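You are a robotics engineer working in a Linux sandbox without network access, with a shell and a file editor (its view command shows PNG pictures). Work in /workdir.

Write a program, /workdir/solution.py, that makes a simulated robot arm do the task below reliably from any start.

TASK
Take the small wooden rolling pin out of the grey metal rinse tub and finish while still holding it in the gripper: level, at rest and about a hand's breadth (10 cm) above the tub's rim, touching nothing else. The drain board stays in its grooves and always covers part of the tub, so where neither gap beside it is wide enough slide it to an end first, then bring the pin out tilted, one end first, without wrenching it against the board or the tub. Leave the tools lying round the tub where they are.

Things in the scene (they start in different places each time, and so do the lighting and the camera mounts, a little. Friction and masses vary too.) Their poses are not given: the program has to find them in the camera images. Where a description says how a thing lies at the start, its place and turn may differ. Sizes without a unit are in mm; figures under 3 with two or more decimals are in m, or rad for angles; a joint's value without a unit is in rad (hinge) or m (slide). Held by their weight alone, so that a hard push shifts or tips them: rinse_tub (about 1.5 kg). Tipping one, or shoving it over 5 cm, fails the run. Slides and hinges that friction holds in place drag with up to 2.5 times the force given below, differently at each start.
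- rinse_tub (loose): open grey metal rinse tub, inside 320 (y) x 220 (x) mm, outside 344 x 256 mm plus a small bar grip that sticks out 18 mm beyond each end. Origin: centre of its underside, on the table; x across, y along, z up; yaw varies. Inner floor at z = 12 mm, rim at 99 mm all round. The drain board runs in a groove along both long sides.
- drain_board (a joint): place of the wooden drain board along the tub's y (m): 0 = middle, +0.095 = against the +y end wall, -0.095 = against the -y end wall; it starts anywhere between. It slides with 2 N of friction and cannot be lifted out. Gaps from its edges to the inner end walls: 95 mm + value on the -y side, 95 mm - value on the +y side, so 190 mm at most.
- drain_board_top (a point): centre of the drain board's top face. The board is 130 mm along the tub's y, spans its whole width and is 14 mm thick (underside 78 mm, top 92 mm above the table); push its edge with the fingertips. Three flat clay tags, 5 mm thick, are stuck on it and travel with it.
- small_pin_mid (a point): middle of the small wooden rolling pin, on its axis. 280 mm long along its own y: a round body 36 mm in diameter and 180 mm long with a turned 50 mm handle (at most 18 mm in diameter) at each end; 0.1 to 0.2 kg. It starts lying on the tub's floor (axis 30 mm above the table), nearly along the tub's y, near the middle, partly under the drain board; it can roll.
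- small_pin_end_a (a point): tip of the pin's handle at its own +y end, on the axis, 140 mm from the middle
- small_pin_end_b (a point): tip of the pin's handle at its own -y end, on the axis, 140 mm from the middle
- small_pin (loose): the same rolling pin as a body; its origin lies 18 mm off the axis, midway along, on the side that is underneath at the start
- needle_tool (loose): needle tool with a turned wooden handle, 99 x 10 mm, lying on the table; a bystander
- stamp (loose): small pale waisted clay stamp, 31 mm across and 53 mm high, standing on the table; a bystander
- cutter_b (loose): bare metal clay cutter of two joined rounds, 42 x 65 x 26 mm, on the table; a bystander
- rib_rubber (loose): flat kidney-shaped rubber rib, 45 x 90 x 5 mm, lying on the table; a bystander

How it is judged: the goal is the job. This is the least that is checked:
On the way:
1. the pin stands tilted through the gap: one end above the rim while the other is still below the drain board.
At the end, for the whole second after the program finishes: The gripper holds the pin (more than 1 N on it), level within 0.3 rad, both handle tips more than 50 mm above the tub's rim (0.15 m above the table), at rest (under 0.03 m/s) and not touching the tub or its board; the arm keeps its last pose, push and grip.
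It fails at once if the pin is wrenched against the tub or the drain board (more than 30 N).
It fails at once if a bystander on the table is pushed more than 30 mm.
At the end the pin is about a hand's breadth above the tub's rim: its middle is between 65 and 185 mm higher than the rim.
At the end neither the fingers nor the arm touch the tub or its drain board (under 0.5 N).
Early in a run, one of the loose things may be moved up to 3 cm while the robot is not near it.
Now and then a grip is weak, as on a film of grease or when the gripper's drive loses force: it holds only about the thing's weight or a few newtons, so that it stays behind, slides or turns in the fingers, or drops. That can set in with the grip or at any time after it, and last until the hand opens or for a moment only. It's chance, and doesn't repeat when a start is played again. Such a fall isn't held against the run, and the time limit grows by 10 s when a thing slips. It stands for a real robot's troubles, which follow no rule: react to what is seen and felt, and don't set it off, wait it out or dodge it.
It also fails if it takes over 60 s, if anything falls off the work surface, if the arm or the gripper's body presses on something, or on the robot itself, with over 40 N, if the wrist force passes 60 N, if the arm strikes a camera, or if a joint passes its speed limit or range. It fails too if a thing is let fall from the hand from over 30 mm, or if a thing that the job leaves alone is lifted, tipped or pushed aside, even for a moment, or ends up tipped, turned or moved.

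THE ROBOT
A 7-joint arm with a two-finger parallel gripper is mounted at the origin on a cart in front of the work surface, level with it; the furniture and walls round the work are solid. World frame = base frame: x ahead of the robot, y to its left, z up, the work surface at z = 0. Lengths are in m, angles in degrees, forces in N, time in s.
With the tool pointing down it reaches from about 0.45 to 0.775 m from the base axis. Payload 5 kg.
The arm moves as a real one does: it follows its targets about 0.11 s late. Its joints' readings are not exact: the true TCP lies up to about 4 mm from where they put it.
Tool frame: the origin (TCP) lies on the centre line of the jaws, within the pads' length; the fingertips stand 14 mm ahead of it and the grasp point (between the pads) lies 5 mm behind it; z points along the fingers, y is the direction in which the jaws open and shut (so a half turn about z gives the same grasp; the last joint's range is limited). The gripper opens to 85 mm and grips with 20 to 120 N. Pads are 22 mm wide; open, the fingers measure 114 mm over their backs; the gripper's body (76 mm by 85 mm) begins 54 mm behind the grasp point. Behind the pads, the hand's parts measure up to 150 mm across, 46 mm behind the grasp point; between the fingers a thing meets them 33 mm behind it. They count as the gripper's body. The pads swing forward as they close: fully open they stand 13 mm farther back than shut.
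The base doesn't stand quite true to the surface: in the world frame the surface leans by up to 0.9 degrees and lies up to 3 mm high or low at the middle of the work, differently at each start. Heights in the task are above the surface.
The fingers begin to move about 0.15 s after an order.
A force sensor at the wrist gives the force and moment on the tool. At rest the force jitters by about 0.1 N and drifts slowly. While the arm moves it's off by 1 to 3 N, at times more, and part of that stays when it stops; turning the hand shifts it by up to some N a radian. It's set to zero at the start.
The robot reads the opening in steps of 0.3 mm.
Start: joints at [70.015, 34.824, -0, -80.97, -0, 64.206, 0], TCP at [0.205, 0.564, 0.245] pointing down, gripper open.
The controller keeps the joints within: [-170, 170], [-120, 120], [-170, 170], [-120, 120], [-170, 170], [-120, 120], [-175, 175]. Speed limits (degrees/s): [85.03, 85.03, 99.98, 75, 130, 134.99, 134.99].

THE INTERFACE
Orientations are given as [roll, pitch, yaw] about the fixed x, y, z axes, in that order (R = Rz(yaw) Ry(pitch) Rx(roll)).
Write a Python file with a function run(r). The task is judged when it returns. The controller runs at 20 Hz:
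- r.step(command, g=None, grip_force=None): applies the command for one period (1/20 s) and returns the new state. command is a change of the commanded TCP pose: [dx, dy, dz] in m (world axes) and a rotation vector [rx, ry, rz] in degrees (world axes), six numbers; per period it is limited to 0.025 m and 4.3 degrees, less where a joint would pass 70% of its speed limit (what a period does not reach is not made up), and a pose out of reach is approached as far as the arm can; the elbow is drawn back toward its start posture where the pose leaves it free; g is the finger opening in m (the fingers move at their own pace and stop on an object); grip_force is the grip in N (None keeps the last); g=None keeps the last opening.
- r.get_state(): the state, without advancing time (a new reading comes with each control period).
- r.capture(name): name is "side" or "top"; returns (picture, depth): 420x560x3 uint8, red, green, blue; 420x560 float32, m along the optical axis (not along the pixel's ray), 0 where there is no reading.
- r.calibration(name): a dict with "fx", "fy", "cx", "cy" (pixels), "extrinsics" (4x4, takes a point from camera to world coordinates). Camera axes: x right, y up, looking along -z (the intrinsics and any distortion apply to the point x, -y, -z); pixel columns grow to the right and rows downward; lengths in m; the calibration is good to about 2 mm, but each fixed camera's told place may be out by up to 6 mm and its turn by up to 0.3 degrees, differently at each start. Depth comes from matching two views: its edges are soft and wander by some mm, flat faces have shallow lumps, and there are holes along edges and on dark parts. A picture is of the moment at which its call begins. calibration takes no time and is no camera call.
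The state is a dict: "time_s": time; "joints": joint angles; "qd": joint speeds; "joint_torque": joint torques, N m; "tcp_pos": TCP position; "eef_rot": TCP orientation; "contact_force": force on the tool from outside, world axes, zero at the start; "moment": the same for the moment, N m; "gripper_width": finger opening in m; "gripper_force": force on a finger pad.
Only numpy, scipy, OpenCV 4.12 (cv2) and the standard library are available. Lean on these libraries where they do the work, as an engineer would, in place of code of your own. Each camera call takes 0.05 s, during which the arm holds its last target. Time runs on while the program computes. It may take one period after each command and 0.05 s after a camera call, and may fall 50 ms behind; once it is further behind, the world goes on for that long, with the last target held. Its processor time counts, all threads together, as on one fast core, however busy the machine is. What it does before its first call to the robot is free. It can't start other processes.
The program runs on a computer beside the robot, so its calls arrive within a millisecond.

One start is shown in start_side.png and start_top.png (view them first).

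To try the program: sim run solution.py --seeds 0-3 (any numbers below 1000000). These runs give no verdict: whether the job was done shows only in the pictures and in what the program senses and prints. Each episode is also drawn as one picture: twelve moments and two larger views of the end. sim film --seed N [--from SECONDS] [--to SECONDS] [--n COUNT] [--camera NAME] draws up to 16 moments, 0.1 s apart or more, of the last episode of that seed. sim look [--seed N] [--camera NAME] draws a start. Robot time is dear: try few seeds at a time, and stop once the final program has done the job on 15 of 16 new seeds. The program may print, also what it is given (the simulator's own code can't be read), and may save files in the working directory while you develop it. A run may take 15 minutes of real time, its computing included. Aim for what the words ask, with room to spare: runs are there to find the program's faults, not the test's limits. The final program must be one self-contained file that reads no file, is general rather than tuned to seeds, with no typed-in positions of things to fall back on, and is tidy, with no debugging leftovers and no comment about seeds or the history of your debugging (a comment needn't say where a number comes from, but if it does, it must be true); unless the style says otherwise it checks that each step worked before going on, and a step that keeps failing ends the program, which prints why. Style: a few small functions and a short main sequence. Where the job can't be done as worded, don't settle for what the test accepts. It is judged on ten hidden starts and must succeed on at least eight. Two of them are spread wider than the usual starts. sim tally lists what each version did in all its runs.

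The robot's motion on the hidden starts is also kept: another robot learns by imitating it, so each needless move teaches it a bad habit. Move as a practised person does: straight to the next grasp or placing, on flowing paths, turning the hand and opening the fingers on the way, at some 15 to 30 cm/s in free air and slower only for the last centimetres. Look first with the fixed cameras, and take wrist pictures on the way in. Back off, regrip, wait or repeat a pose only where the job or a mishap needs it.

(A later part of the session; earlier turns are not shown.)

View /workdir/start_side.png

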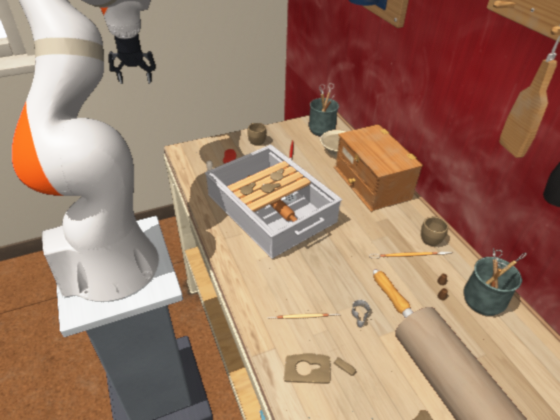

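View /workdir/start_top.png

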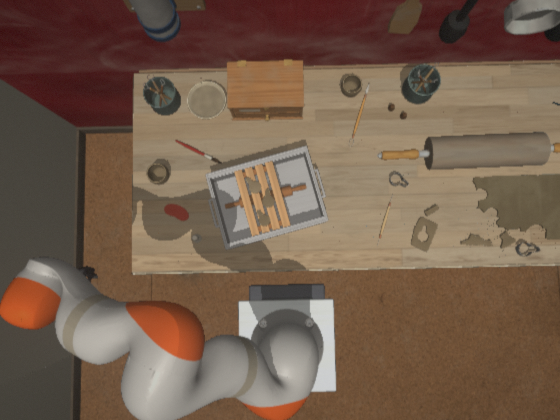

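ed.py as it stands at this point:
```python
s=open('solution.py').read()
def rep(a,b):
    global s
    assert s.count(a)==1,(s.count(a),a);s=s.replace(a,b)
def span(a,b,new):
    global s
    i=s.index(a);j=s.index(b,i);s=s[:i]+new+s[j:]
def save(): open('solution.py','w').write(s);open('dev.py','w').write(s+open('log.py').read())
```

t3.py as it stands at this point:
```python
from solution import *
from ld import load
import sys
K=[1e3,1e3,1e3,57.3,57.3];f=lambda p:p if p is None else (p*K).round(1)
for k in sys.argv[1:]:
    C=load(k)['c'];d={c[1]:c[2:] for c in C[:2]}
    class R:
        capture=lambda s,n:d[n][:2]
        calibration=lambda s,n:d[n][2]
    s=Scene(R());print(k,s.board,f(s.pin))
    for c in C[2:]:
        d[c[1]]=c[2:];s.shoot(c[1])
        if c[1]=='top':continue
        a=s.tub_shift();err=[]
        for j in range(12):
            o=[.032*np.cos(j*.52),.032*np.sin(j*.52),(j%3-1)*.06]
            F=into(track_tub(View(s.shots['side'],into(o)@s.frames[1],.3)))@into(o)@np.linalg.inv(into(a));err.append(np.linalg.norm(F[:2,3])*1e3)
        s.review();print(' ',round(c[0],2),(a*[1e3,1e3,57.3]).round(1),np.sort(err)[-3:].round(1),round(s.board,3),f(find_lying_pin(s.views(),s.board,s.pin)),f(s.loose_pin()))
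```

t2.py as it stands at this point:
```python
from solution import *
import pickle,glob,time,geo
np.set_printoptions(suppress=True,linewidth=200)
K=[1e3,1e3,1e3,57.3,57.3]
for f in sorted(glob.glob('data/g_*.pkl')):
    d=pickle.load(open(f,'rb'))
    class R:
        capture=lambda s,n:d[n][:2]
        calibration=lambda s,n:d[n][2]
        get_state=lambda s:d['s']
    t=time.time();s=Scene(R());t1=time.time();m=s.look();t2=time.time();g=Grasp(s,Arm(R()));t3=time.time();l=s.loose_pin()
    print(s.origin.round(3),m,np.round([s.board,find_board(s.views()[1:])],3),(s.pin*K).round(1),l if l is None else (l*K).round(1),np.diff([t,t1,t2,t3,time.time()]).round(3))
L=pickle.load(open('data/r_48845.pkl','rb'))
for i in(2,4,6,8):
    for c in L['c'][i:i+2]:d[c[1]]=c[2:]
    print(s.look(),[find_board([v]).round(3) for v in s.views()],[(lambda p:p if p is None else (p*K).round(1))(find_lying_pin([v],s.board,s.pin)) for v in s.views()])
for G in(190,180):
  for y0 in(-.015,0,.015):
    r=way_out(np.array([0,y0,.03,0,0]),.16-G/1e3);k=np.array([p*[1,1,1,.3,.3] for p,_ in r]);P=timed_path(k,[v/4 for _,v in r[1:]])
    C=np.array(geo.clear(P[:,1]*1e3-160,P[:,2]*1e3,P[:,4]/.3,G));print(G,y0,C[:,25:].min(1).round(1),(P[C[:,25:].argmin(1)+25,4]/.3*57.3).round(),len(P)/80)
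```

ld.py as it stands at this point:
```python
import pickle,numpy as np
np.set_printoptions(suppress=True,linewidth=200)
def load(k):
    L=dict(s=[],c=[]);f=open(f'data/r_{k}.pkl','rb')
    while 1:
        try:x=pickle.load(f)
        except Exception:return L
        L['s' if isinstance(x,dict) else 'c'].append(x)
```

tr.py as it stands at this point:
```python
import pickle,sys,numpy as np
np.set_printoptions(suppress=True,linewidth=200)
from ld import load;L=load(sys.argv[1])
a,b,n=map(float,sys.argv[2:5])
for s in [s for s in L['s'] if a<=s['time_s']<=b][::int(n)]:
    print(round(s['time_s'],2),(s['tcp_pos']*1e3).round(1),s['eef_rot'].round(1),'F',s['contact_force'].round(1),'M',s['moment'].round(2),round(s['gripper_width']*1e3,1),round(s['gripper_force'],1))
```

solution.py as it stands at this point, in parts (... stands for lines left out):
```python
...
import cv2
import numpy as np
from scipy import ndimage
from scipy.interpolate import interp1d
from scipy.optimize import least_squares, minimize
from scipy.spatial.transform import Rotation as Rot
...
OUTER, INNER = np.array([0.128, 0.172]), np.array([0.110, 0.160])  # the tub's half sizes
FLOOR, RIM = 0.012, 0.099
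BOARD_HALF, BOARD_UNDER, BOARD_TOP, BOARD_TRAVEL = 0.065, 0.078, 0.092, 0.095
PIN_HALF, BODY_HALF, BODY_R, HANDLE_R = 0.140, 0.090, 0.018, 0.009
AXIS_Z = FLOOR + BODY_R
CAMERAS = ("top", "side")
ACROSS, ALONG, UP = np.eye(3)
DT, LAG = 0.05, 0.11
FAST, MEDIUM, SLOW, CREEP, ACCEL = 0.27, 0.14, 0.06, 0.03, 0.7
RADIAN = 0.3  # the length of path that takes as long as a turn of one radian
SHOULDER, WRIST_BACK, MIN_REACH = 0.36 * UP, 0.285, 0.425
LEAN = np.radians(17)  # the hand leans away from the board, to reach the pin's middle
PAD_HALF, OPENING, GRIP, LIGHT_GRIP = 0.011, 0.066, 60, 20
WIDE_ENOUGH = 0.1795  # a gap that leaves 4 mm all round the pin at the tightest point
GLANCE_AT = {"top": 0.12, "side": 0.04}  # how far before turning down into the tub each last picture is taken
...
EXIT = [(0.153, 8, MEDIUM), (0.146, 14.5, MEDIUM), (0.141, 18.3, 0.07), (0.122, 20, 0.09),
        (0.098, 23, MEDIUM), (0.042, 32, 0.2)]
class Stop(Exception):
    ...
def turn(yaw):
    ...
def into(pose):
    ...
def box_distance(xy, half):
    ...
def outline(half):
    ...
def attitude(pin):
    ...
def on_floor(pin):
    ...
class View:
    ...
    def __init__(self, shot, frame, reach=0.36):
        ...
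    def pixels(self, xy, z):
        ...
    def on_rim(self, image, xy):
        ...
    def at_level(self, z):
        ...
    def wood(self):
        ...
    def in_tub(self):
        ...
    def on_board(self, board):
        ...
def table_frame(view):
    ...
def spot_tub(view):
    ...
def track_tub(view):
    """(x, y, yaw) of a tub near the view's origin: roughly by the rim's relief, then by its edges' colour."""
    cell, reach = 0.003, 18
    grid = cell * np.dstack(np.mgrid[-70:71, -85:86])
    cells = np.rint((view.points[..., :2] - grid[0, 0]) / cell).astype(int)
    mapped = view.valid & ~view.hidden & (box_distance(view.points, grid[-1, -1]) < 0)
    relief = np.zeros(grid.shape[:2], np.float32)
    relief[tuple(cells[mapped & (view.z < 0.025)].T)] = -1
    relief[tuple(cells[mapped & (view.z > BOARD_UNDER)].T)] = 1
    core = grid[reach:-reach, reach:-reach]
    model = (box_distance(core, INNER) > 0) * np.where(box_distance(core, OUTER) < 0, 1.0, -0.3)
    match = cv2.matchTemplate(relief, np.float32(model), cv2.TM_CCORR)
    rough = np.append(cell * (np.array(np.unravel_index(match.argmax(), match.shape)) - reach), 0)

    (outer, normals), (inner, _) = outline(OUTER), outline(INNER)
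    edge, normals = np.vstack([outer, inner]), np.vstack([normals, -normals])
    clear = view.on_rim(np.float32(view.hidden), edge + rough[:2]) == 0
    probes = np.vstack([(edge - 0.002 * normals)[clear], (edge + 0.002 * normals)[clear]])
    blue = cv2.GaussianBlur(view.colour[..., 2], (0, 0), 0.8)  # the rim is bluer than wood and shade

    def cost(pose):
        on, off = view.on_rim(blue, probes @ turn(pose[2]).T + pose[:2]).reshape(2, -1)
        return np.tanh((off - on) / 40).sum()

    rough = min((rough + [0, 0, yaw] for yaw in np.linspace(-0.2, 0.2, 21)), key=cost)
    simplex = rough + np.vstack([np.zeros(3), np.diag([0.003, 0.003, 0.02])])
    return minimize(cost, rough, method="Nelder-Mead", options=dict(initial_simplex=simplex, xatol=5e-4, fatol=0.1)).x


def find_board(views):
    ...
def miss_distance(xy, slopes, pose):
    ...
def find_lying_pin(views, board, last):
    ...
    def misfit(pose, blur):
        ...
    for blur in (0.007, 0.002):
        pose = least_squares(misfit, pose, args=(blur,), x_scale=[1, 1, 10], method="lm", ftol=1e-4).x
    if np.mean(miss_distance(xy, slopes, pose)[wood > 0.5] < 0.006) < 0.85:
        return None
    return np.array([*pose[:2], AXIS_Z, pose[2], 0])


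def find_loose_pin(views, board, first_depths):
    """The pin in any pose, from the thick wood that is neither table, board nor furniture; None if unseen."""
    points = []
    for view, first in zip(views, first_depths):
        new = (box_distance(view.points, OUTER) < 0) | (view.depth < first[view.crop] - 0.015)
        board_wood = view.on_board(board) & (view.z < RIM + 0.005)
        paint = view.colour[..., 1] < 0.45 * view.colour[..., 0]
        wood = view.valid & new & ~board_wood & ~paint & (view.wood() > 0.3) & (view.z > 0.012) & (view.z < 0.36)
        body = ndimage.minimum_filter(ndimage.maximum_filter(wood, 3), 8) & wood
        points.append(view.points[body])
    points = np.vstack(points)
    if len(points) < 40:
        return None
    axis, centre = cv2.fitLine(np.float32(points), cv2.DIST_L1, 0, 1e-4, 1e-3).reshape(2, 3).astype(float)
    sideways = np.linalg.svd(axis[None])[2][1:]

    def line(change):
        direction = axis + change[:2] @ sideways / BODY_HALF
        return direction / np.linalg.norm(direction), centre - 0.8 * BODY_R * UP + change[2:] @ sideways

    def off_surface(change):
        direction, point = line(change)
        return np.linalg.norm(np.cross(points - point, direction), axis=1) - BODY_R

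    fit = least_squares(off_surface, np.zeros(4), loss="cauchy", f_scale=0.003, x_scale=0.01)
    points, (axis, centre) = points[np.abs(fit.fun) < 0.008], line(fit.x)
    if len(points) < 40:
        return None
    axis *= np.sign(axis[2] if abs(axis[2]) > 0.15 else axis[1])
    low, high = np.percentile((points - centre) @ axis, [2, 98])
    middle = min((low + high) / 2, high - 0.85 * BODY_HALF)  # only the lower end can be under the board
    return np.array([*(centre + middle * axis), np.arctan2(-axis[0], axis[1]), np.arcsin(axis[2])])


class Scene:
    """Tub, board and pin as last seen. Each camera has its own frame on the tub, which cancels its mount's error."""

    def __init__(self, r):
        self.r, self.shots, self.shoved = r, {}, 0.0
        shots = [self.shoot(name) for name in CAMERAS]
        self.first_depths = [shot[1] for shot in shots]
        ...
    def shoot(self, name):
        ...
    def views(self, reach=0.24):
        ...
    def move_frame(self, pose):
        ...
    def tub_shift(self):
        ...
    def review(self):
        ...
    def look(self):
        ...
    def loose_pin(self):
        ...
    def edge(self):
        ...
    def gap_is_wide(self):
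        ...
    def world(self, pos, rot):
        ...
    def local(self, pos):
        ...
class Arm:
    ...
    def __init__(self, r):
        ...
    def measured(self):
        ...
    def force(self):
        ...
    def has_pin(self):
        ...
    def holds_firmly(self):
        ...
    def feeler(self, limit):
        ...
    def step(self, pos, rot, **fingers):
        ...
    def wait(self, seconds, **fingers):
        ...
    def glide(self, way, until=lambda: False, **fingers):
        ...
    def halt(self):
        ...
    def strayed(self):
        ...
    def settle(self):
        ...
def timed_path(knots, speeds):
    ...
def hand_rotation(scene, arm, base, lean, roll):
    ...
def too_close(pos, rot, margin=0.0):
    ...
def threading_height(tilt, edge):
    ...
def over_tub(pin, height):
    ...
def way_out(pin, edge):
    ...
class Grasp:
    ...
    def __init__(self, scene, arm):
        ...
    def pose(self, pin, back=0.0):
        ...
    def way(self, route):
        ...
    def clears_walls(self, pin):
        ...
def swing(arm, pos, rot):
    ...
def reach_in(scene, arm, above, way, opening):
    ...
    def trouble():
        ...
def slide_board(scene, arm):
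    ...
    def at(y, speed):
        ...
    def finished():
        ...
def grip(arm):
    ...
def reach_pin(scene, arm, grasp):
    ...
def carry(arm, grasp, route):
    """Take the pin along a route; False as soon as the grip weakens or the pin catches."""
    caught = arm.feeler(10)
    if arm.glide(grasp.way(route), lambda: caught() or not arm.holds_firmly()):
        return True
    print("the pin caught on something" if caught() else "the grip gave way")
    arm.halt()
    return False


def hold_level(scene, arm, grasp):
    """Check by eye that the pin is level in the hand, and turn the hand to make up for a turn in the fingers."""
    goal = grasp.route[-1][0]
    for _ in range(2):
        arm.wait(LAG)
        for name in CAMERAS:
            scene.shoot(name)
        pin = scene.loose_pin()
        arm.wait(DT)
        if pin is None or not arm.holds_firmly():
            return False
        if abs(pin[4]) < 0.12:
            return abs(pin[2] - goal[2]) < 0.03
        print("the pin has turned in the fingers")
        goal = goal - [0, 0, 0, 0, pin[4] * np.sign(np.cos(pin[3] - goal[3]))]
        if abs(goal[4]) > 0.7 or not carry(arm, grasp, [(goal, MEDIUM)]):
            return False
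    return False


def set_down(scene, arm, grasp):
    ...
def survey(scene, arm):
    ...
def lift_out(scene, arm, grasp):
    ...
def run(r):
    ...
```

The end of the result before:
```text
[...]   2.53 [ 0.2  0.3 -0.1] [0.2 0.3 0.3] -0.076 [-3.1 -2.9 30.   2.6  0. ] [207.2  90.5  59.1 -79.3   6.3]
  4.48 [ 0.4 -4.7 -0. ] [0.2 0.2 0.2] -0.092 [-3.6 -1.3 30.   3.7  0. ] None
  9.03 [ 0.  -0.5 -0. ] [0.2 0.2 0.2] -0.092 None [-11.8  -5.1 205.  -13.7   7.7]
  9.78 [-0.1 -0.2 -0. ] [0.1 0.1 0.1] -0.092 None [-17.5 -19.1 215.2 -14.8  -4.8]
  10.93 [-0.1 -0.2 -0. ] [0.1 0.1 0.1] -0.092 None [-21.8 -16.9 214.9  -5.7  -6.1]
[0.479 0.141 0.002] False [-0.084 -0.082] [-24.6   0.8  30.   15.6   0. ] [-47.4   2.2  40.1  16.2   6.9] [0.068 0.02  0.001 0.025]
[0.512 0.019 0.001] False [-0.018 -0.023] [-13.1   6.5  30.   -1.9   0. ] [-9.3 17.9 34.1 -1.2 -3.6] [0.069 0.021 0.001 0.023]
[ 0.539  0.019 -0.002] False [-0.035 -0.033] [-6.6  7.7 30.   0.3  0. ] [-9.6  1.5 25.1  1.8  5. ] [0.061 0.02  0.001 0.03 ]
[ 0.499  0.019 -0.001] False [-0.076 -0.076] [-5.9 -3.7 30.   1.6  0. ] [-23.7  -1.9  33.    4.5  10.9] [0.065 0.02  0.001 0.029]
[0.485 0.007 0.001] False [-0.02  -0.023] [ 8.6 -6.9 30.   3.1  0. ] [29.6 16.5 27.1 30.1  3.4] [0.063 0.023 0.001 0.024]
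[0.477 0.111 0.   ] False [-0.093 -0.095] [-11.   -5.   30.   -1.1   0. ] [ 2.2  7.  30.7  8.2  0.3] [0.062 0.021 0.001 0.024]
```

```bash
cd /workdir; python3 - <<'E'
from ed import *
rep("np.where(box_distance(core, OUTER) < 0, 1.0, -0.3)","-np.sign(box_distance(core, OUTER))")
rep("    rough = min((rough + [0, 0, yaw] for yaw in np.linspace(-0.2, 0.2, 21)), key=cost)","    rough = min([np.zeros(3)] + [rough + [0, 0, yaw] for yaw in np.linspace(-0.2, 0.2, 21)], key=cost)")
span('def find_loose_pin','class Scene','''def find_loose_pin(views, board, first_depths):
    """The pin in any pose, from the thick wood that is neither table, board nor furniture; None if unseen."""
    samples = []
    for view, first in zip(views, first_depths):
        new = (box_distance(view.points, OUTER) < 0) | (view.depth < first[view.crop] - 0.015)
        board_wood = view.on_board(board) & (view.z < RIM + 0.005)
        paint = view.colour[..., 1] < 0.45 * view.colour[..., 0]
        wood = ~paint & (view.wood() > 0.3) & (~view.valid | (new & ~board_wood & (view.z > 0.012) & (view.z < 0.36)))
        body = (ndimage.uniform_filter(np.float32(wood), 7) > 0.9) & wood & view.valid
        samples.append((view.points[body], view.rays[body] / np.linalg.norm(view.rays[body], axis=1, keepdims=True)))
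    surface, rays = map(np.concatenate, zip(*samples))
    points, near = surface + BODY_R * rays, np.ones(len(rays), bool)
    for band in (0.03, 0.015, 0.012, 0.012):
        if near.sum() < 40:
            return None
        axis, centre = cv2.fitLine(np.float32(points[near]), cv2.DIST_L1, 0, 1e-4, 1e-3).reshape(2, 3).astype(float)
        slant = np.maximum(np.linalg.norm(np.cross(rays, axis), axis=1, keepdims=True), 0.4)
        points = surface + 0.8 * BODY_R * rays / slant
        near = np.linalg.norm(np.cross(points - centre, axis), axis=1) < band
    axis *= np.sign(axis[2] if abs(axis[2]) > 0.2 else axis[1])
    low, high = np.percentile((surface[near] - centre) @ axis, [3, 97])
    middle = min((low + high) / 2, high - BODY_HALF)  # only the lower end can be under the board
    return np.array([*(centre + middle * axis), np.arctan2(-axis[0], axis[1]), np.arcsin(axis[2])])


''')
save()
E
python3 t3.py 48845 54814 58932 99313; python3 t2.py 2>&1 | head -6
```

```text
48845 -0.093 [-11.1  -5.   30.   -1.1   0. ]
  2.52 [-0.3 -1.   0.2] [0.1 0.1 0.1] -0.093 [-10.6  -5.8  30.   -1.8   0. ] [-10.1  -2.2  31.1  -2.3   2. ]
  8.12 [ 0.6 42.5 -0.8] [  0.2  83.4 117.8] -0.093 None [-11.9  60.7 210.3   1.9   0.6]
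  9.28 [0. 0. 0.] [0.1 0.1 0.1] -0.093 None [-12.4  61.7 207.8   2.    1.4]
54814 -0.035 [-6.5  7.7 30.   0.3  0. ]
  2.52 [-0.2  0.1  0. ] [0.1 0.1 0.2] -0.035 [-5.3  8.6 30.   0.1  0. ] [-4.2 -1.2 27.9  0.8  2.2]
  4.97 [ 0.   0.1 -0.1] [0.1 0.1 0.1] -0.093 None None
  9.57 [-0.  -0.7  0. ] [0.1 0.1 0.1] -0.093 None [ -8.3 -32.  208.   -0.7   3.7]
  10.72 [-0.1 -0.7  0. ] [0.1 0.1 0.1] -0.093 None [ -8.9 -31.2 209.   -1.6   2.1]
58932 -0.018000000000000002 [-13.2   6.5  30.   -1.9   0. ]
  2.94 [ 0.   0.5 -0. ] [0.1 0.1 0.1] -0.018 [-10.9   6.9  30.   -2.2   0. ] [-10.9   2.7  34.5  -1.7  -1.8]
99313 -0.076 [-5.8 -3.7 30.   1.6  0. ]
  2.53 [ 0.2  0.3 -0.1] [0.2 0.2 0.2] -0.076 [-3.1 -2.9 30.   2.6  0. ] [-2.6 -9.9 28.3  2.1  2.5]
  4.48 [ 0.4 -4.7 -0. ] [0.1 0.2 0.2] -0.092 [-3.6 -1.3 30.   3.7  0. ] None
  9.03 [ 0.  -0.5 -0. ] [0.2 0.2 0.2] -0.092 None [ -7.7  -6.6 205.9  -1.4   5.5]
  9.78 [-0.1 -0.2 -0. ] [0.  0.  0.1] -0.092 None [ -8.  -16.5 214.3  -1.4  -3.5]
  10.93 [-0.1 -0.1 -0. ] [40.7 40.8 40.8] -0.092 None [ -7.6 -12.  213.1  -1.1  -2.7]
[0.479 0.141 0.002] False [-0.084 -0.082] [-24.6   0.8  30.   15.6   0. ] [-23.5  -8.5  27.1  13.    3.8] [0.068 0.02  0.001 0.021]
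[0.512 0.019 0.001] False [-0.018 -0.023] [-13.1   6.5  30.   -1.9   0. ] [-10.9   1.9  38.   -0.4  -3.5] [0.063 0.019 0.001 0.02 ]
[ 0.539  0.019 -0.002] False [-0.035 -0.033] [-6.6  7.7 30.   0.3  0. ] [-6.  -2.3 29.2  1.3  4.6] [0.06  0.019 0.001 0.019]
[ 0.499  0.019 -0.001] False [-0.076 -0.076] [-5.9 -3.7 30.   1.6  0. ] [ -4.9 -13.2  27.3   2.4   3.2] [0.061 0.02  0.001 0.02 ]
[0.485 0.007 0.001] False [-0.02  -0.023] [ 8.6 -6.9 30.   3.1  0. ] [11.9 -4.6 38.3  6.1 -5.7] [0.056 0.022 0.001 0.019]
[0.477 0.111 0.   ] False [-0.093 -0.095] [-11.   -5.   30.   -1.1   0. ] [-9.2 -4.8 33.6 -0.9  0.6] [0.056 0.023 0.001 0.02 ]
```

```bash
cd /workdir; python3 - <<'E'
from solution import *
from ld import load
ims=[];mt=cv2.matchTemplate
for k,i in(('48845',-3),('99313',-1),('58932',3)):
    C=load(k)['c'];d={c[1]:c[2:] for c in C[:2]}
    class R:
        capture=lambda s,n:d[n][:2]
        calibration=lambda s,n:d[n][2]
    cv2.matchTemplate=mt;s=Scene(R());d['side']=C[i][2:];s.shoot('side');row=[]
    def m(a,b,c):
        o=mt(a,b,c)
        for x in(a,o):row.append(cv2.resize(cv2.applyColorMap(cv2.normalize(x,None,0,255,32).astype('u1'),20),(560,480),interpolation=0))
        return o
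    cv2.matchTemplate=m;print(s.tub_shift());v=s.views()[1]
    row.append(cv2.resize(cv2.applyColorMap((np.clip(v.z/.15,0,1)*255*v.valid).astype('u1'),20),(480,480),interpolation=0));ims.append(np.hstack(row))
cv2.imwrite('v0.png',np.vstack(ims))
E
```

View /workdir/v0.png

```text
[ 0.00057875  0.04250219 -0.014574  ]
[ 0.00028022 -0.00491415 -0.00066419]
[ 0.00001265  0.00051    -0.00005628]
```

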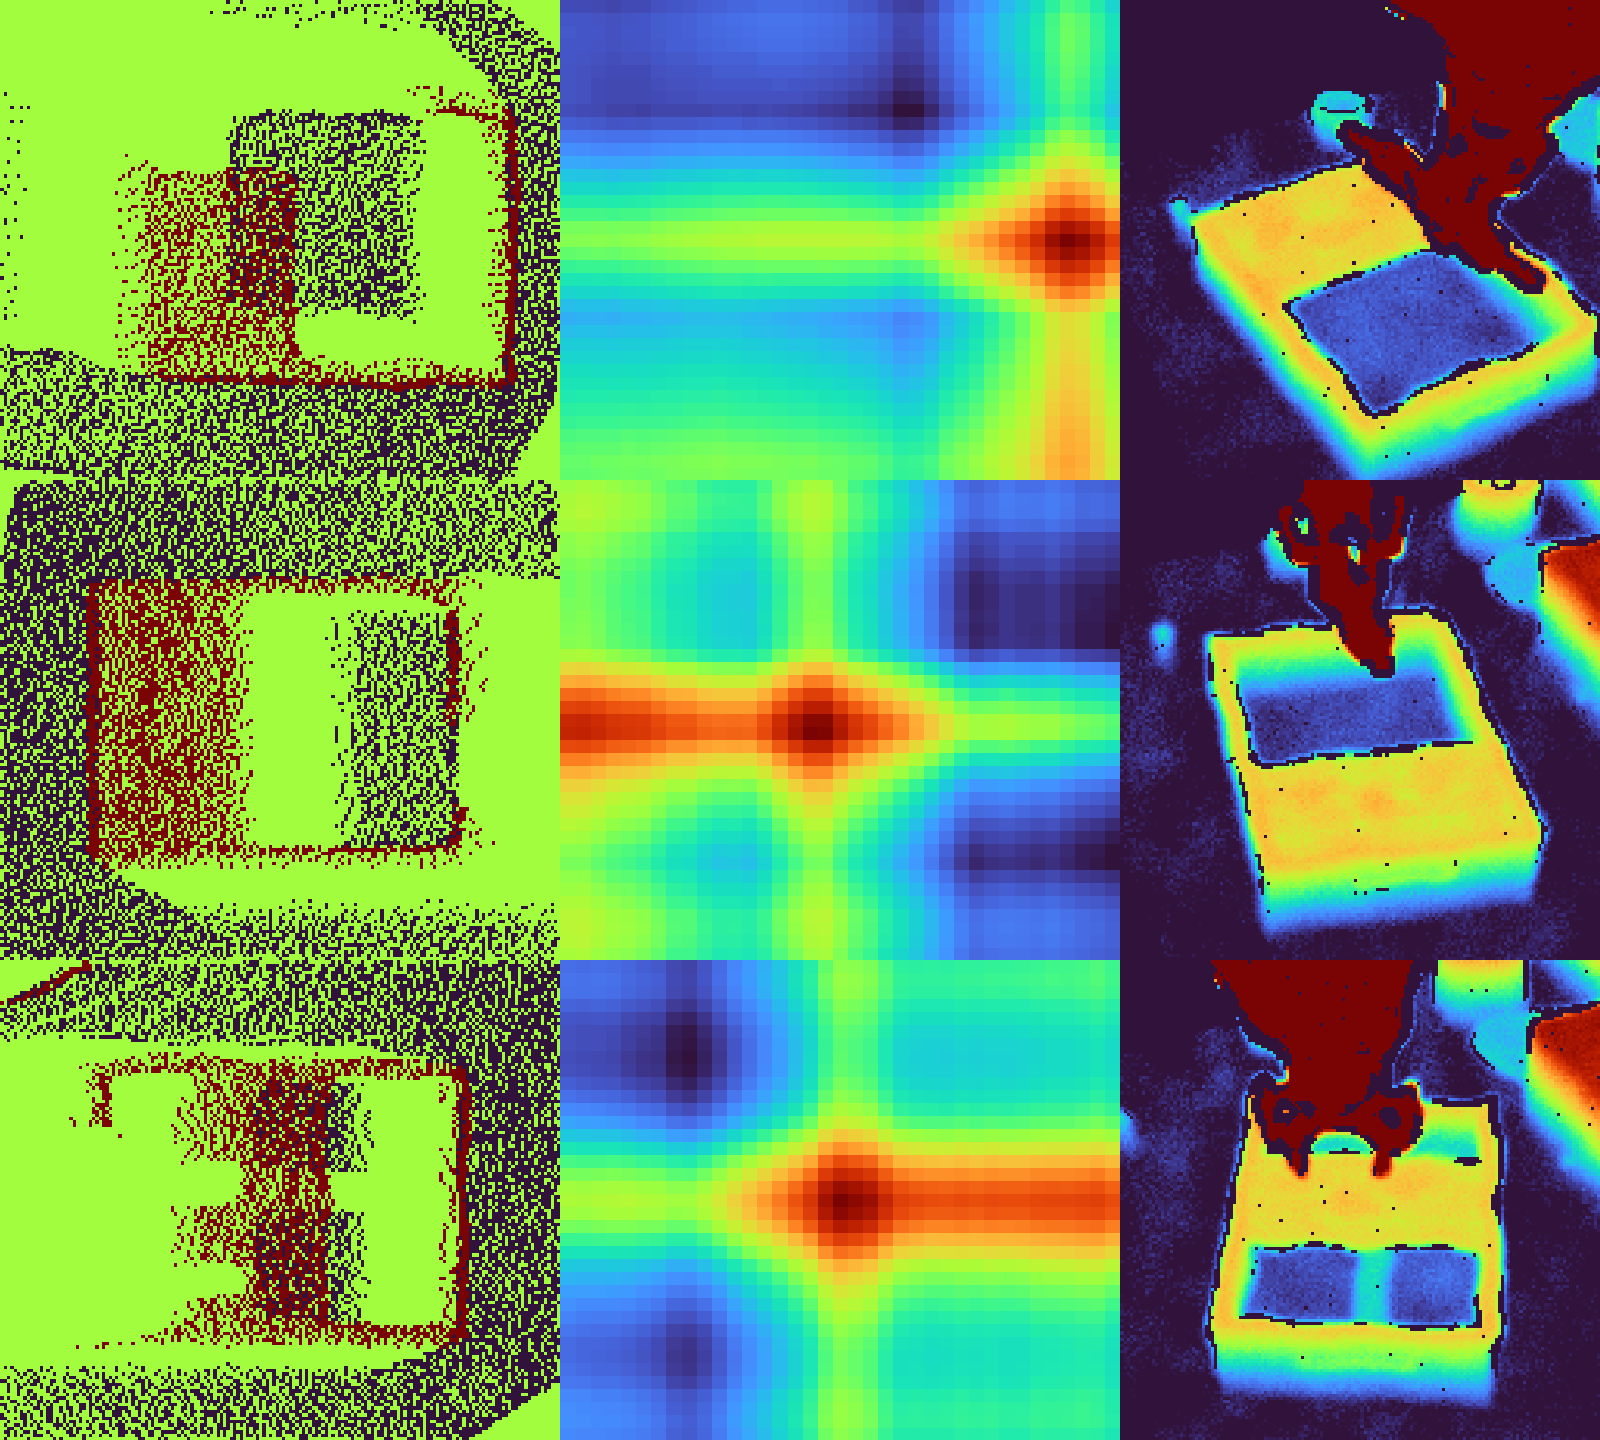

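```bash
cd /workdir; python3 - <<'E'
from ed import *
span('    cells = np.rint(','    core = grid','''    high = view.valid & ~view.hidden & (view.z > BOARD_UNDER) & (box_distance(view.points, grid[-1, -1]) < 0)
    relief = np.zeros(grid.shape[:2], np.float32)
    relief[tuple(np.rint((view.points[high][:, :2] - grid[0, 0]) / cell).astype(int).T)] = 1
''')
span('    caught = arm.feeler(10)','def hold_level','''    before, dragged = arm.force, 0.0

    def trouble():
        nonlocal dragged
        load = arm.force - before
        stride = np.linalg.norm((arm.trail[-3] - arm.trail[-4])[:2])
        dragged = dragged + stride if np.linalg.norm(load[:2]) > 4 else 0.0  # enough to slide the tub
        return dragged > 0.012 or np.linalg.norm(load) > 12 or not arm.holds_firmly()

    if arm.glide(grasp.way(route), trouble):
        return True
    print("the pin caught on something" if arm.holds_firmly() else "the grip gave way")
    arm.halt()
    return False


''')
rep("abs(pin[4]) < 0.12","abs(pin[4]) < 0.17")
save()
E
python3 t3.py 48845 54814 58932 99313 | cut -c1-60; sim run dev.py --seeds 0-5
```

```text
48845 -0.093 [-11.1  -5.   30.   -1.1   0. ]
  2.52 [-0.4 -1.1  0.2] [0.1 0.1 0.2] -0.093 [-10.6  -5.8  3
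  8.12 [ 0.6 42.4 -0.8] [41.5 45.9 46. ] -0.093 None [-11.9 
  9.28 [0. 0. 0.] [0.1 0.1 0.1] -0.093 None [-12.4  61.8 207
54814 -0.035 [-6.5  7.7 30.   0.3  0. ]
  2.52 [-0.1  0.1  0. ] [0.1 0.1 0.1] -0.035 [-5.3  8.6 30. 
  4.97 [ 0.   0.  -0.1] [0.1 0.2 0.2] -0.093 None None
  9.57 [-0.1 -0.7  0.1] [0.1 0.1 0.1] -0.093 None [ -8.3 -32
  10.72 [-0.1 -0.7  0. ] [0.1 0.1 0.1] -0.093 None [ -8.9 -3
58932 -0.018000000000000002 [-13.2   6.5  30.   -1.9   0. ]
  2.94 [ 0.   0.5 -0. ] [0.1 0.1 0.1] -0.018 [-10.9   6.9  3
99313 -0.076 [-5.8 -3.7 30.   1.6  0. ]
  2.53 [ 0.2  0.3 -0.1] [0.2 0.2 0.2] -0.076 [-3.1 -2.9 30. 
  4.48 [ 0.5 -4.5 -0.1] [0.2 0.2 0.2] -0.093 [-3.8 -1.4 30. 
  9.03 [-0.1 -0.7  0. ] [0.2 0.2 0.2] -0.093 None [ -7.8  -6
  9.78 [-0.2 -0.3  0.1] [0.1 0.1 0.1] -0.093 None [ -8.1 -19
  10.93 [-0.2 -0.3  0.1] [0.1 0.3 0.3] -0.093 None [ -7.7 -1
seed 0: ran (9.99 s, 0.09 s of it while the program computed)
  peaks (forces smoothed over 0.04 s; joint_speed as a share of its limit): {'wrist_N': 11.79, 'joint_speed': 0.48}
  printed:
    log 48845
       __init__ 0.19 None [476.4 110.4   0.4] -172.4 board -93 [-11.1  -5.   30.   -1.1   0. ]
       review 2.59 False [476.4 110.4   0.4] -172.4 board -93 [-11.1  -5.   30.   -1.1   0. ]
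     reach_pin 0.19-3.99 -> True dF 3.5 w 66.0
     grip 3.99-4.49 -> True dF 14.5 w 34.2
     carry 4.49-7.34 -> True dF 4.0 w 34.2
       loose 7.54 [-11.2  52.8 209.8   0.5   0.9]
    done: the pin is held level above the tub
       loose 8.69 [-11.4  38.9 208.3  -0.7   2.2]
    END t 7.59 w 0.0342 gf 59.8 tcp [0.494 0.05  0.213] qmax [ 70.  46.  15. 114.  21.  64. 113.]
seed 1: ran (15.72 s, 0.12 s of it while the program computed)
  peaks (forces smoothed over 0.04 s; joint_speed as a share of its limit): {'wrist_N': 10.1, 'joint_speed': 0.47}
  printed:
    log 54814
       __init__ 0.17 None [538.8  18.8  -1.8] -5.9 board -35 [-6.5  7.7 30.   0.3  0. ]
       review 2.58 False [538.8  18.8  -1.8] -5.9 board -35 [-6.5  7.7 30.   0.3  0. ]
       review 4.83 True [538.8  18.8  -1.8] -5.9 board -95 [-6.5  7.7 30.   0.3  0. ]
     slide_board 0.17-4.83 -> None dF 11.7 w 66.0
    the hand met something on its way in
       review 7.47 True [538.3  16.7  -1.8] -6.0 board -95 [-6.5  7.7 30.   0.3  0. ]
       loose 7.53 [-4.6 -2.5 30.2  1.1  1.6]
     survey 4.97-7.53 -> None dF 4.6 w 66.0
     reach_pin 4.83-7.53 -> False dF 10.5 w 66.0
     reach_pin 7.53-9.72 -> True dF 3.1 w 66.0
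     grip 9.72-10.22 -> True dF 11.8 w 34.2
     carry 10.22-13.07 -> True dF 2.8 w 34.2
       loose 13.28 [ -8.1 -24.4 210.4  -2.7   0.7]
    done: the pin is held level above the tub
       loose 14.43 [ -7.7 -19.5 210.5  -3.2   0.4]
    END t 13.32 w 0.0342 gf 59.8 tcp [0.541 0.067 0.211] qmax [ 70.  51.  12. 104.  15.  78.  86.]
seed 2: ran (15.94 s, 0.14 s of it while the program computed)
  peaks (forces smoothed over 0.04 s; joint_speed as a share of its limit): {'wrist_N': 21.68, 'joint_speed': 0.49}
  printed:
    log 58932
       __init__ 0.18 None [512.3  18.6   1.5] 153.2 board -18 [-13.2   6.5  30.   -1.9   0. ]
       review 2.93 True [512.3  18.6   1.5] 153.2 board -23 [-13.2   6.5  30.   -1.9   0. ]
     slide_board 0.18-2.93 -> None dF 2.6 w 66.0
       review 5.08 True [512.3  18.6   1.5] 153.2 board -95 [-13.2   6.5  30.   -1.9   0. ]
     slide_board 2.93-5.08 -> None dF 24.0 w 66.0
    the hand met something on its way in
       review 7.68 False [512.3  18.6   1.5] 153.2 board -95 [-13.2   6.5  30.   -1.9   0. ]
       loose 7.68 [-10.7  -4.2  32.3  -0.9  -0.2]
     survey 5.18-7.74 -> None dF 3.3 w 66.0
     reach_pin 5.08-7.74 -> False dF 25.5 w 66.0
     reach_pin 7.74-9.94 -> True dF 2.6 w 66.0
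     grip 9.94-10.44 -> True dF 16.7 w 33.9
     carry 10.44-13.29 -> True dF 3.0 w 33.9
       loose 13.49 [ -8.   55.6 208.5  -0.8  -1.4]
    done: the pin is held level above the tub
       loose 14.64 [ -7.6  55.3 206.5  -1.1  -2.1]
    END t 13.54 w 0.0336 gf 63.6 tcp [ 0.495 -0.032  0.214] qmax [ 70.  45.  14. 115.  24.  64. 105.]
seed 3: ran (11.37 s, 0.07 s of it while the program computed)
  peaks (forces smoothed over 0.04 s; joint_speed as a share of its limit): {'wrist_N': 11.35, 'joint_speed': 0.62}
  printed:
    log 99313
       __init__ 0.17 None [499.   19.1  -1.3] -11.3 board -76 [-5.8 -3.7 30.   1.6  0. ]
       review 2.58 False [499.   19.1  -1.3] -11.3 board -76 [-5.8 -3.7 30.   1.6  0. ]
       review 4.22 True [499.   16.7  -1.3] -11.3 board -94 [-5.8 -3.7 30.   1.6  0. ]
     slide_board 0.17-4.22 -> None dF 10.7 w 66.0
     reach_pin 4.22-5.38 -> True dF 8.1 w 66.0
     grip 5.38-5.88 -> True dF 13.7 w 33.9
     carry 5.88-8.72 -> True dF 3.1 w 33.9
       loose 8.93 [ -7.1  -6.7 205.8  -0.9   5.2]
    done: the pin is held level above the tub
       loose 10.07 [ -7.1  -5.9 207.3  -0.9   4.2]
    END t 8.97 w 0.0339 gf 59.8 tcp [0.499 0.075 0.212] qmax [ 70.  48.  15. 111.  14.  64.  82.]
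seed 4: ran (16.12 s, 0.12 s of it while the program computed)
  peaks (forces smoothed over 0.04 s; joint_speed as a share of its limit): {'wrist_N': 15.59, 'joint_speed': 0.49}
  printed:
    log 14661
       __init__ 0.17 None [484.8   6.8   0.8] 172.5 board -20 [ 8.6 -7.  30.   3.1  0. ]
       review 2.97 False [484.8   6.8   0.8] 172.5 board -20 [ 8.6 -7.  30.   3.1  0. ]
       review 5.17 True [484.8   6.8   0.8] 172.5 board -95 [ 8.6 -7.  30.   3.1  0. ]
     slide_board 0.17-5.17 -> None dF 17.4 w 66.0
    the hand met something on its way in
       review 7.77 False [484.8   6.8   0.8] 172.5 board -95 [ 8.6 -7.  30.   3.1  0. ]
       loose 7.77 [ 7.5 -9.3 32.8  3.2 -1.3]
     survey 5.27-7.83 -> None dF 3.4 w 66.0
     reach_pin 5.17-7.83 -> False dF 18.9 w 66.0
     reach_pin 7.83-10.07 -> True dF 2.7 w 66.0
     grip 10.07-10.57 -> True dF 16.7 w 34.2
     carry 10.57-13.47 -> True dF 2.8 w 34.2
       loose 13.68 [  4.4  50.7 209.7   0.7   0.4]
    done: the pin is held level above the tub
       loose 14.82 [  4.6  52.2 209.5   0.1   1.4]
    END t 13.72 w 0.0342 gf 59.8 tcp [ 0.478 -0.057  0.214] qmax [ 70.  45.  16. 115.  20.  68. 121.]
seed 5: ran (14.97 s, 0.12 s of it while the program computed)
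  peaks (forces smoothed over 0.04 s; joint_speed as a share of its limit): {'wrist_N': 14.9, 'joint_speed': 0.48}
  printed:
    log 13087
       __init__ 0.17 None [479.3 141.3   1.7] 21.3 board -84 [-24.6   0.8  30.   15.6   0. ]
       review 2.32 False [479.3 141.3   1.7] 21.3 board -84 [-24.6   0.8  30.   15.6   0. ]
       review 3.97 True [480.6 139.5   1.6] 21.4 board -94 [-24.6   0.8  30.   15.6   0. ]
     slide_board 0.17-3.97 -> None dF 14.8 w 66.0
    the hand met something on its way in
       review 6.57 False [480.6 139.5   1.6] 21.4 board -94 [-24.6   0.8  30.   15.6   0. ]
       loose 6.57 [-20.9  -6.6  24.1  15.1   4.6]
     survey 4.07-6.57 -> None dF 3.6 w 66.0
     reach_pin 3.97-6.57 -> False dF 11.8 w 66.0
     reach_pin 6.57-8.87 -> True dF 2.8 w 66.0
     grip 8.87-9.37 -> True dF 19.3 w 33.9
     carry 9.37-12.32 -> True dF 3.1 w 33.9
       loose 12.52 [-32.3 -39.2 201.9  -0.8   5.7]
    done: the pin is held level above the tub
       loose 13.67 [-34.  -40.9 204.6  -2.6   4. ]
    END t 12.57 w 0.0339 gf 59.8 tcp [0.434 0.175 0.215] qmax [ 70.  43.  18. 114.  24.  68. 106.]
seed 0 drawn, picture: /workdir/pics/film_20_0.png
seed 1 drawn, picture: /workdir/pics/film_20_1.png
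seed 2 drawn, picture: /workdir/pics/film_20_2.png
seed 3 drawn, picture: /workdir/pics/film_20_3.png
seed 4 drawn, picture: /workdir/pics/film_20_4.png
seed 5 drawn, picture: /workdir/pics/film_20_5.png
6 run
```

```bash
cd /workdir; python3 tr.py 58932 3.6 5.3 1; echo; python3 tr.py 54814 3.6 5 1; echo; python3 tr.py 13087 3.2 4.1 1; echo; python3 tr.py 13087 8.9 9.6 1
```

View /workdir/pics/film_20_3.png

```text
3.63 [490.7 -53.4 112.8] [180.   -0.8  63.2] F [-0.2 -0.6  0.3] M [-0.01  0.01 -0.  ] 66.0 0.0
3.68 [490.9 -53.  106.3] [180.   -0.8  63.3] F [-0.3 -1.2  0.2] M [-0.02  0.01  0.  ] 66.0 0.0
3.73 [491.1 -52.6 100.1] [180.   -0.8  63.3] F [-0.3 -0.6 -1. ] M [-0.02  0.01 -0.  ] 66.0 0.0
3.78 [491.2 -52.3  95. ] [180.   -0.8  63.3] F [-0.7  0.5 -0.8] M [-0.01  0.01  0.  ] 66.0 0.0
3.83 [491.2 -52.   91.3] [-180.    -0.8   63.3] F [-0.3  0.1 -1. ] M [-0.01  0.01 -0.  ] 66.0 0.0
3.88 [491.3 -51.9  89. ] [-180.    -0.8   63.2] F [-0.4 -0.  -0.8] M [-0.02  0.01  0.  ] 66.0 0.0
3.93 [491.5 -51.5  87.9] [-180.    -0.8   63.2] F [-0.2 -0.8 -0.3] M [-0.06  0.03 -0.  ] 66.0 0.0
3.98 [492.2 -50.3  87.4] [180.   -0.8  63.2] F [-0.3 -1.  -0. ] M [-0.08  0.04  0.  ] 66.0 0.0
4.03 [493.5 -47.9  87.1] [180.   -0.8  63.2] F [ 0.1 -1.8 -0.2] M [-0.09  0.05 -0.  ] 66.0 0.0
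4.08 [495.4 -44.1  86.6] [180.   -0.8  63.2] F [-2.6 -6.8  5.4] M [-0.95  0.53 -0.01] 66.0 2.6
4.13 [498.  -39.1  86.1] [180.   -0.8  63.2] F [-3.3 -5.8  5.4] M [-0.92  0.5   0.  ] 66.0 2.6
4.18 [501.  -33.4  85.5] [180.   -0.8  63.2] F [-3.7 -4.7  5.6] M [-0.93  0.41 -0.02] 66.0 2.6
4.23 [504.1 -27.3  84.8] [180.   -0.8  63.2] F [-2.2 -4.8  5.4] M [-0.94  0.36 -0.04] 66.0 2.5
4.28 [507.2 -21.1  84.1] [180.   -0.8  63.2] F [-1.4 -4.4  5.4] M [-0.95  0.34 -0.05] 66.0 2.5
4.38 [512.3 -11.   83. ] [180.   -0.8  63.3] F [-2.1 -4.8  4.9] M [-0.96  0.16 -0.15] 66.0 2.4
4.43 [514.1  -7.3  82.5] [180.   -0.8  63.2] F [-3.  -6.6  5.5] M [-1.04  0.4  -0.04] 66.0 2.6
4.48 [516.7  -2.3  82. ] [180.   -0.8  63.2] F [-3.  -4.8  6. ] M [-0.93  0.42 -0.01] 66.0 2.5
4.53 [519.6   3.4  81.3] [180.   -0.8  63.2] F [-2.5 -4.2  5.3] M [-0.88  0.3  -0.04] 66.0 2.5
4.58 [522.1   8.6  80.7] [180.   -0.8  63.2] F [-1.1 -3.6  4.8] M [-0.85  0.18 -0.08] 66.0 2.4
4.63 [524.1  12.5  80.3] [180.   -0.8  63.2] F [-0.9 -3.6  5.1] M [-0.85  0.12 -0.11] 66.0 2.3
4.68 [525.4  15.2  80. ] [180.   -0.8  63.3] F [-1.1 -4.1  5.1] M [-0.87  0.13 -0.12] 66.0 2.3
4.73 [526.4  17.   79.8] [180.   -0.8  63.2] F [-0.9 -4.6  5.3] M [-0.88  0.18 -0.1 ] 66.0 2.3
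4.78 [527.1  18.4  79.7] [180.   -0.8  63.2] F [-1.4 -4.5  4.6] M [-0.87  0.23 -0.08] 66.0 2.3
4.83 [527.8  19.8  79.5] [180.   -0.8  63.2] F [-1.3 -4.3  4.9] M [-0.86  0.26 -0.06] 66.0 2.3
4.88 [528.4  21.2  79.3] [180.   -0.8  63.2] F [-1.4 -4.8  5. ] M [-0.86  0.27 -0.05] 66.0 2.3
4.93 [529.   22.4  79.2] [180.   -0.8  63.2] F [ -7.2 -14.7  10.2] M [-2.69  1.17 -0.  ] 66.0 7.6
4.98 [529.4  23.   79.1] [-180.    -0.7   63.2] F [ -8.  -16.1  15.9] M [-3.04  1.55  0.16] 66.0 9.2
5.13 [529.1  22.5  79.2] [180.   -0.8  63.2] F [-0.1 -0.2 -0.1] M [-0.01  0.   -0.  ] 66.0 0.0
5.18 [529.   22.4  79.2] [180.   -0.8  63.2] F [-0.1 -0.5 -0.2] M [-0.03  0.02 -0.01] 66.0 0.0
5.23 [528.9  22.3  79.2] [180.   -0.8  63.2] F [-0.1 -0.3 -0.5] M [-0.03  0.02 -0.  ] 66.0 0.0
5.28 [528.9  22.4  79.6] [180.   -0.8  63.2] F [ 0.  -0.1 -0.7] M [-0.01  0.01  0.  ] 66.0 0.0

3.62 [538.3  63.8  83.3] [-179.1    0.1   84.1] F [ 0.7  0.8 -0.9] M [ 0.03 -0.02 -0.01] 66.0 0.0
3.67 [537.6  57.4  82.5] [-179.1    0.1   84.1] F [ 0.   0.7 -0.7] M [ 0.01 -0.02 -0.  ] 66.0 0.0
3.73 [537.1  51.   81.7] [-179.1    0.1   84.1] F [1.8 5.5 3.7] M [ 0.83 -0.3   0.15] 66.0 2.2
3.77 [536.5  44.3  80.9] [-179.2    0.1   84.1] F [1.7 5.3 4.2] M [ 0.8  -0.37  0.15] 66.0 2.2
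3.88 [535.3  33.   79.5] [-179.2    0.1   84. ] F [1.5 4.3 3.3] M [ 0.7  -0.41  0.15] 66.0 2.0
3.92 [534.9  29.   78.9] [-179.2    0.1   84.1] F [0.9 5.8 3.5] M [ 0.85 -0.41  0.15] 66.0 2.2
3.98 [534.4  24.   78.3] [-179.2    0.1   84.1] F [0.8 4.4 3. ] M [ 0.73 -0.39  0.15] 66.0 2.1
4.03 [533.8  19.3  77.7] [-179.2    0.1   84.1] F [0.7 3.4 3.4] M [ 0.64 -0.37  0.14] 66.0 2.0
4.08 [533.4  15.8  77.2] [-179.2    0.1   84.1] F [1.3 3.4 3.5] M [ 0.63 -0.37  0.14] 66.0 2.0
4.12 [533.2  13.4  76.9] [-179.2    0.1   84.1] F [1.4 3.6 3.7] M [ 0.66 -0.35  0.13] 66.0 2.0
4.17 [533.   11.7  76.7] [-179.2    0.1   84.1] F [1.5 4.1 3.8] M [ 0.69 -0.35  0.13] 66.0 2.0
4.22 [532.8  10.2  76.5] [-179.2    0.1   84.1] F [1.6 4.  3.5] M [ 0.69 -0.35  0.14] 66.0 2.0
4.28 [532.7   8.7  76.3] [-179.2    0.1   84.1] F [1.7 4.3 3.7] M [ 0.7  -0.36  0.14] 66.0 2.0
4.33 [532.5   7.3  76.1] [-179.2    0.1   84.1] F [1.5 4.2 3.8] M [ 0.69 -0.35  0.14] 66.0 2.0
4.38 [532.3   5.8  75.9] [-179.1    0.1   84.1] F [1.6 4.3 4.3] M [ 0.69 -0.35  0.14] 66.0 2.0
4.42 [532.2   4.3  75.7] [-179.2    0.1   84.1] F [1.4 3.9 4.2] M [ 0.69 -0.34  0.14] 66.0 2.0
4.47 [532.    2.9  75.5] [-179.2    0.1   84.1] F [1.4 4.3 3.9] M [ 0.68 -0.35  0.13] 66.0 2.0
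4.53 [531.9   1.5  75.3] [-179.2    0.1   84.1] F [2.  4.4 4. ] M [ 0.69 -0.35  0.13] 66.0 2.0
4.58 [531.7  -0.   75.1] [-179.2    0.1   84.1] F [1.8 4.2 4.2] M [ 0.69 -0.34  0.13] 66.0 2.0
4.62 [531.6  -1.5  74.9] [-179.2    0.1   84.1] F [1.9 4.2 4. ] M [ 0.69 -0.35  0.13] 66.0 2.0
4.67 [531.4  -2.8  74.8] [-179.2    0.1   84.1] F [0.7 8.2 8.5] M [ 1.56 -0.26  0.18] 66.0 4.4
4.72 [531.3  -3.8  74.7] [-179.2    0.1   84.1] F [1.1 5.8 6.8] M [ 1.13 -0.27  0.12] 66.0 3.4
4.88 [531.4  -3.   74.8] [-179.2    0.1   84.1] F [0.5 0.3 0.1] M [-0.   -0.02 -0.  ] 66.0 0.0
4.92 [531.4  -2.7  74.7] [-179.2    0.1   84.1] F [ 0.2 -0.3 -0. ] M [-0.04 -0.02  0.  ] 66.0 0.0
4.97 [531.5  -2.3  74.8] [-179.2    0.3   84.1] F [0.4 1.2 0.2] M [ 0.05 -0.02 -0.  ] 66.0 0.0

3.22 [458.  140.6  88.5] [-180.    -0.9  111.4] F [-0.5  0.5  0.7] M [0.01 0.05 0.  ] 66.0 0.0
3.27 [459.  138.2  87.5] [180.   -0.9 111.4] F [-1.5  0.9  1.2] M [ 0.02  0.06 -0.01] 66.0 0.0
3.32 [460.6 134.4  86.1] [180.   -0.9 111.4] F [-1.2 -0.4  1.5] M [-0.02  0.04 -0.  ] 66.0 0.0
3.37 [462.3 130.   84.5] [180.   -0.9 111.4] F [-0.1 -0.6  0.5] M [-0.08  0.02 -0.01] 66.0 0.0
3.42 [463.8 126.   83.1] [180.   -0.9 111.3] F [-1.  -1.8 -0.5] M [-0.1   0.   -0.01] 66.0 0.0
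3.47 [464.9 123.1  82.1] [180.   -0.9 111.3] F [-3.7  3.7  5.1] M [ 0.72  0.7  -0.18] 66.0 2.6
3.52 [465.6 121.3  81.4] [-180.    -0.9  111.3] F [-2.8  3.4  4.7] M [ 0.62  0.67 -0.17] 66.0 2.4
3.57 [466.1 119.8  80.9] [-180.    -0.9  111.3] F [-2.9  3.2  4.9] M [ 0.62  0.7  -0.19] 66.0 2.4
3.62 [466.7 118.4  80.4] [-180.    -0.9  111.3] F [-3.6  3.6  4.8] M [ 0.62  0.7  -0.19] 66.0 2.4
3.67 [467.2 117.1  79.9] [-180.    -0.9  111.3] F [-3.2  3.7  4.6] M [ 0.62  0.7  -0.19] 66.0 2.4
3.72 [467.7 115.8  79.4] [-180.    -0.9  111.3] F [-2.8  3.7  4.9] M [ 0.63  0.69 -0.18] 66.0 2.4
3.77 [468.2 114.4  79. ] [-180.    -0.9  111.3] F [-2.9  3.1  5.1] M [ 0.7   0.73 -0.2 ] 66.0 2.7
3.82 [468.8 113.4  78.6] [180.   -0.9 111.4] F [-4.8  8.9 11.1] M [ 1.68  0.92 -0.07] 66.0 5.3
3.87 [469.3 112.4  78.2] [180.   -0.9 111.4] F [-2.6  5.8  8.1] M [1.34 0.45 0.09] 66.0 4.2
4.02 [468.8 113.3  78.5] [180.   -0.9 111.4] F [-0.3 -0.6  0.2] M [-0.07  0.03 -0.01] 66.0 0.0
4.07 [468.8 113.5  78.6] [180.   -0.9 111.4] F [-0.6 -0.2  0.3] M [-0.04  0.04 -0.  ] 66.0 0.0

8.92 [456.1 133.8  37.2] [179.8  16.2 127.1] F [-0.7 -0.5 -1.1] M [ 0.24  0.24 -0.04] 66.0 0.0
8.97 [456.2 133.6  36.2] [179.8  16.2 127.1] F [-0.9 -0.4 -0.7] M [ 0.23  0.24 -0.04] 66.0 0.0
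9.02 [456.3 133.6  35.9] [179.8  16.2 127.1] F [-1.  -0.4 -0.4] M [ 0.23  0.24 -0.05] 66.0 0.0
9.07 [456.4 133.5  35.7] [179.8  16.2 127.1] F [-1.  -0.4 -0.4] M [ 0.24  0.24 -0.05] 60.3 0.0
9.12 [456.4 133.5  35.7] [179.8  16.2 127.1] F [-0.9 -0.3 -0.2] M [ 0.24  0.24 -0.05] 52.8 0.0
9.17 [456.4 133.6  35.7] [179.8  16.2 127.1] F [-1.  -0.2 -0.2] M [ 0.24  0.24 -0.04] 45.3 0.0
9.22 [456.5 133.6  35.7] [179.7  16.2 127.1] F [-1.7 -0.5 -0.2] M [ 0.23  0.29 -0.06] 37.9 0.0
9.27 [456.5 133.6  35.9] [179.7  16.2 127.1] F [-5.6  1.3 17.9] M [-0.31  0.59 -0.17] 34.2 57.8
9.32 [456.5 133.5  35.9] [179.8  16.2 127.1] F [-3.9  0.6 11.9] M [-0.19  0.45 -0.13] 34.2 58.4
9.37 [456.5 133.5  36.2] [179.7  16.2 127.1] F [-1.  -0.2 -1.8] M [ 0.3   0.3  -0.05] 33.9 59.7
9.42 [456.4 133.5  36.6] [179.8  16.2 127.1] F [-1.1  0.1 -1.6] M [ 0.31  0.3  -0.04] 33.9 59.7
9.47 [456.3 133.6  37.2] [179.8  16.1 127.1] F [-1.1 -0.  -2. ] M [ 0.3   0.3  -0.04] 33.9 59.7
9.52 [456.2 133.8  37.9] [179.8  15.9 127. ] F [-1.2 -0.4 -2.3] M [ 0.3   0.3  -0.05] 33.9 59.7
9.57 [455.9 134.1  39.1] [179.8  15.5 126.8] F [-1.2 -0.2 -2.2] M [ 0.3   0.29 -0.04] 33.9 59.7
```

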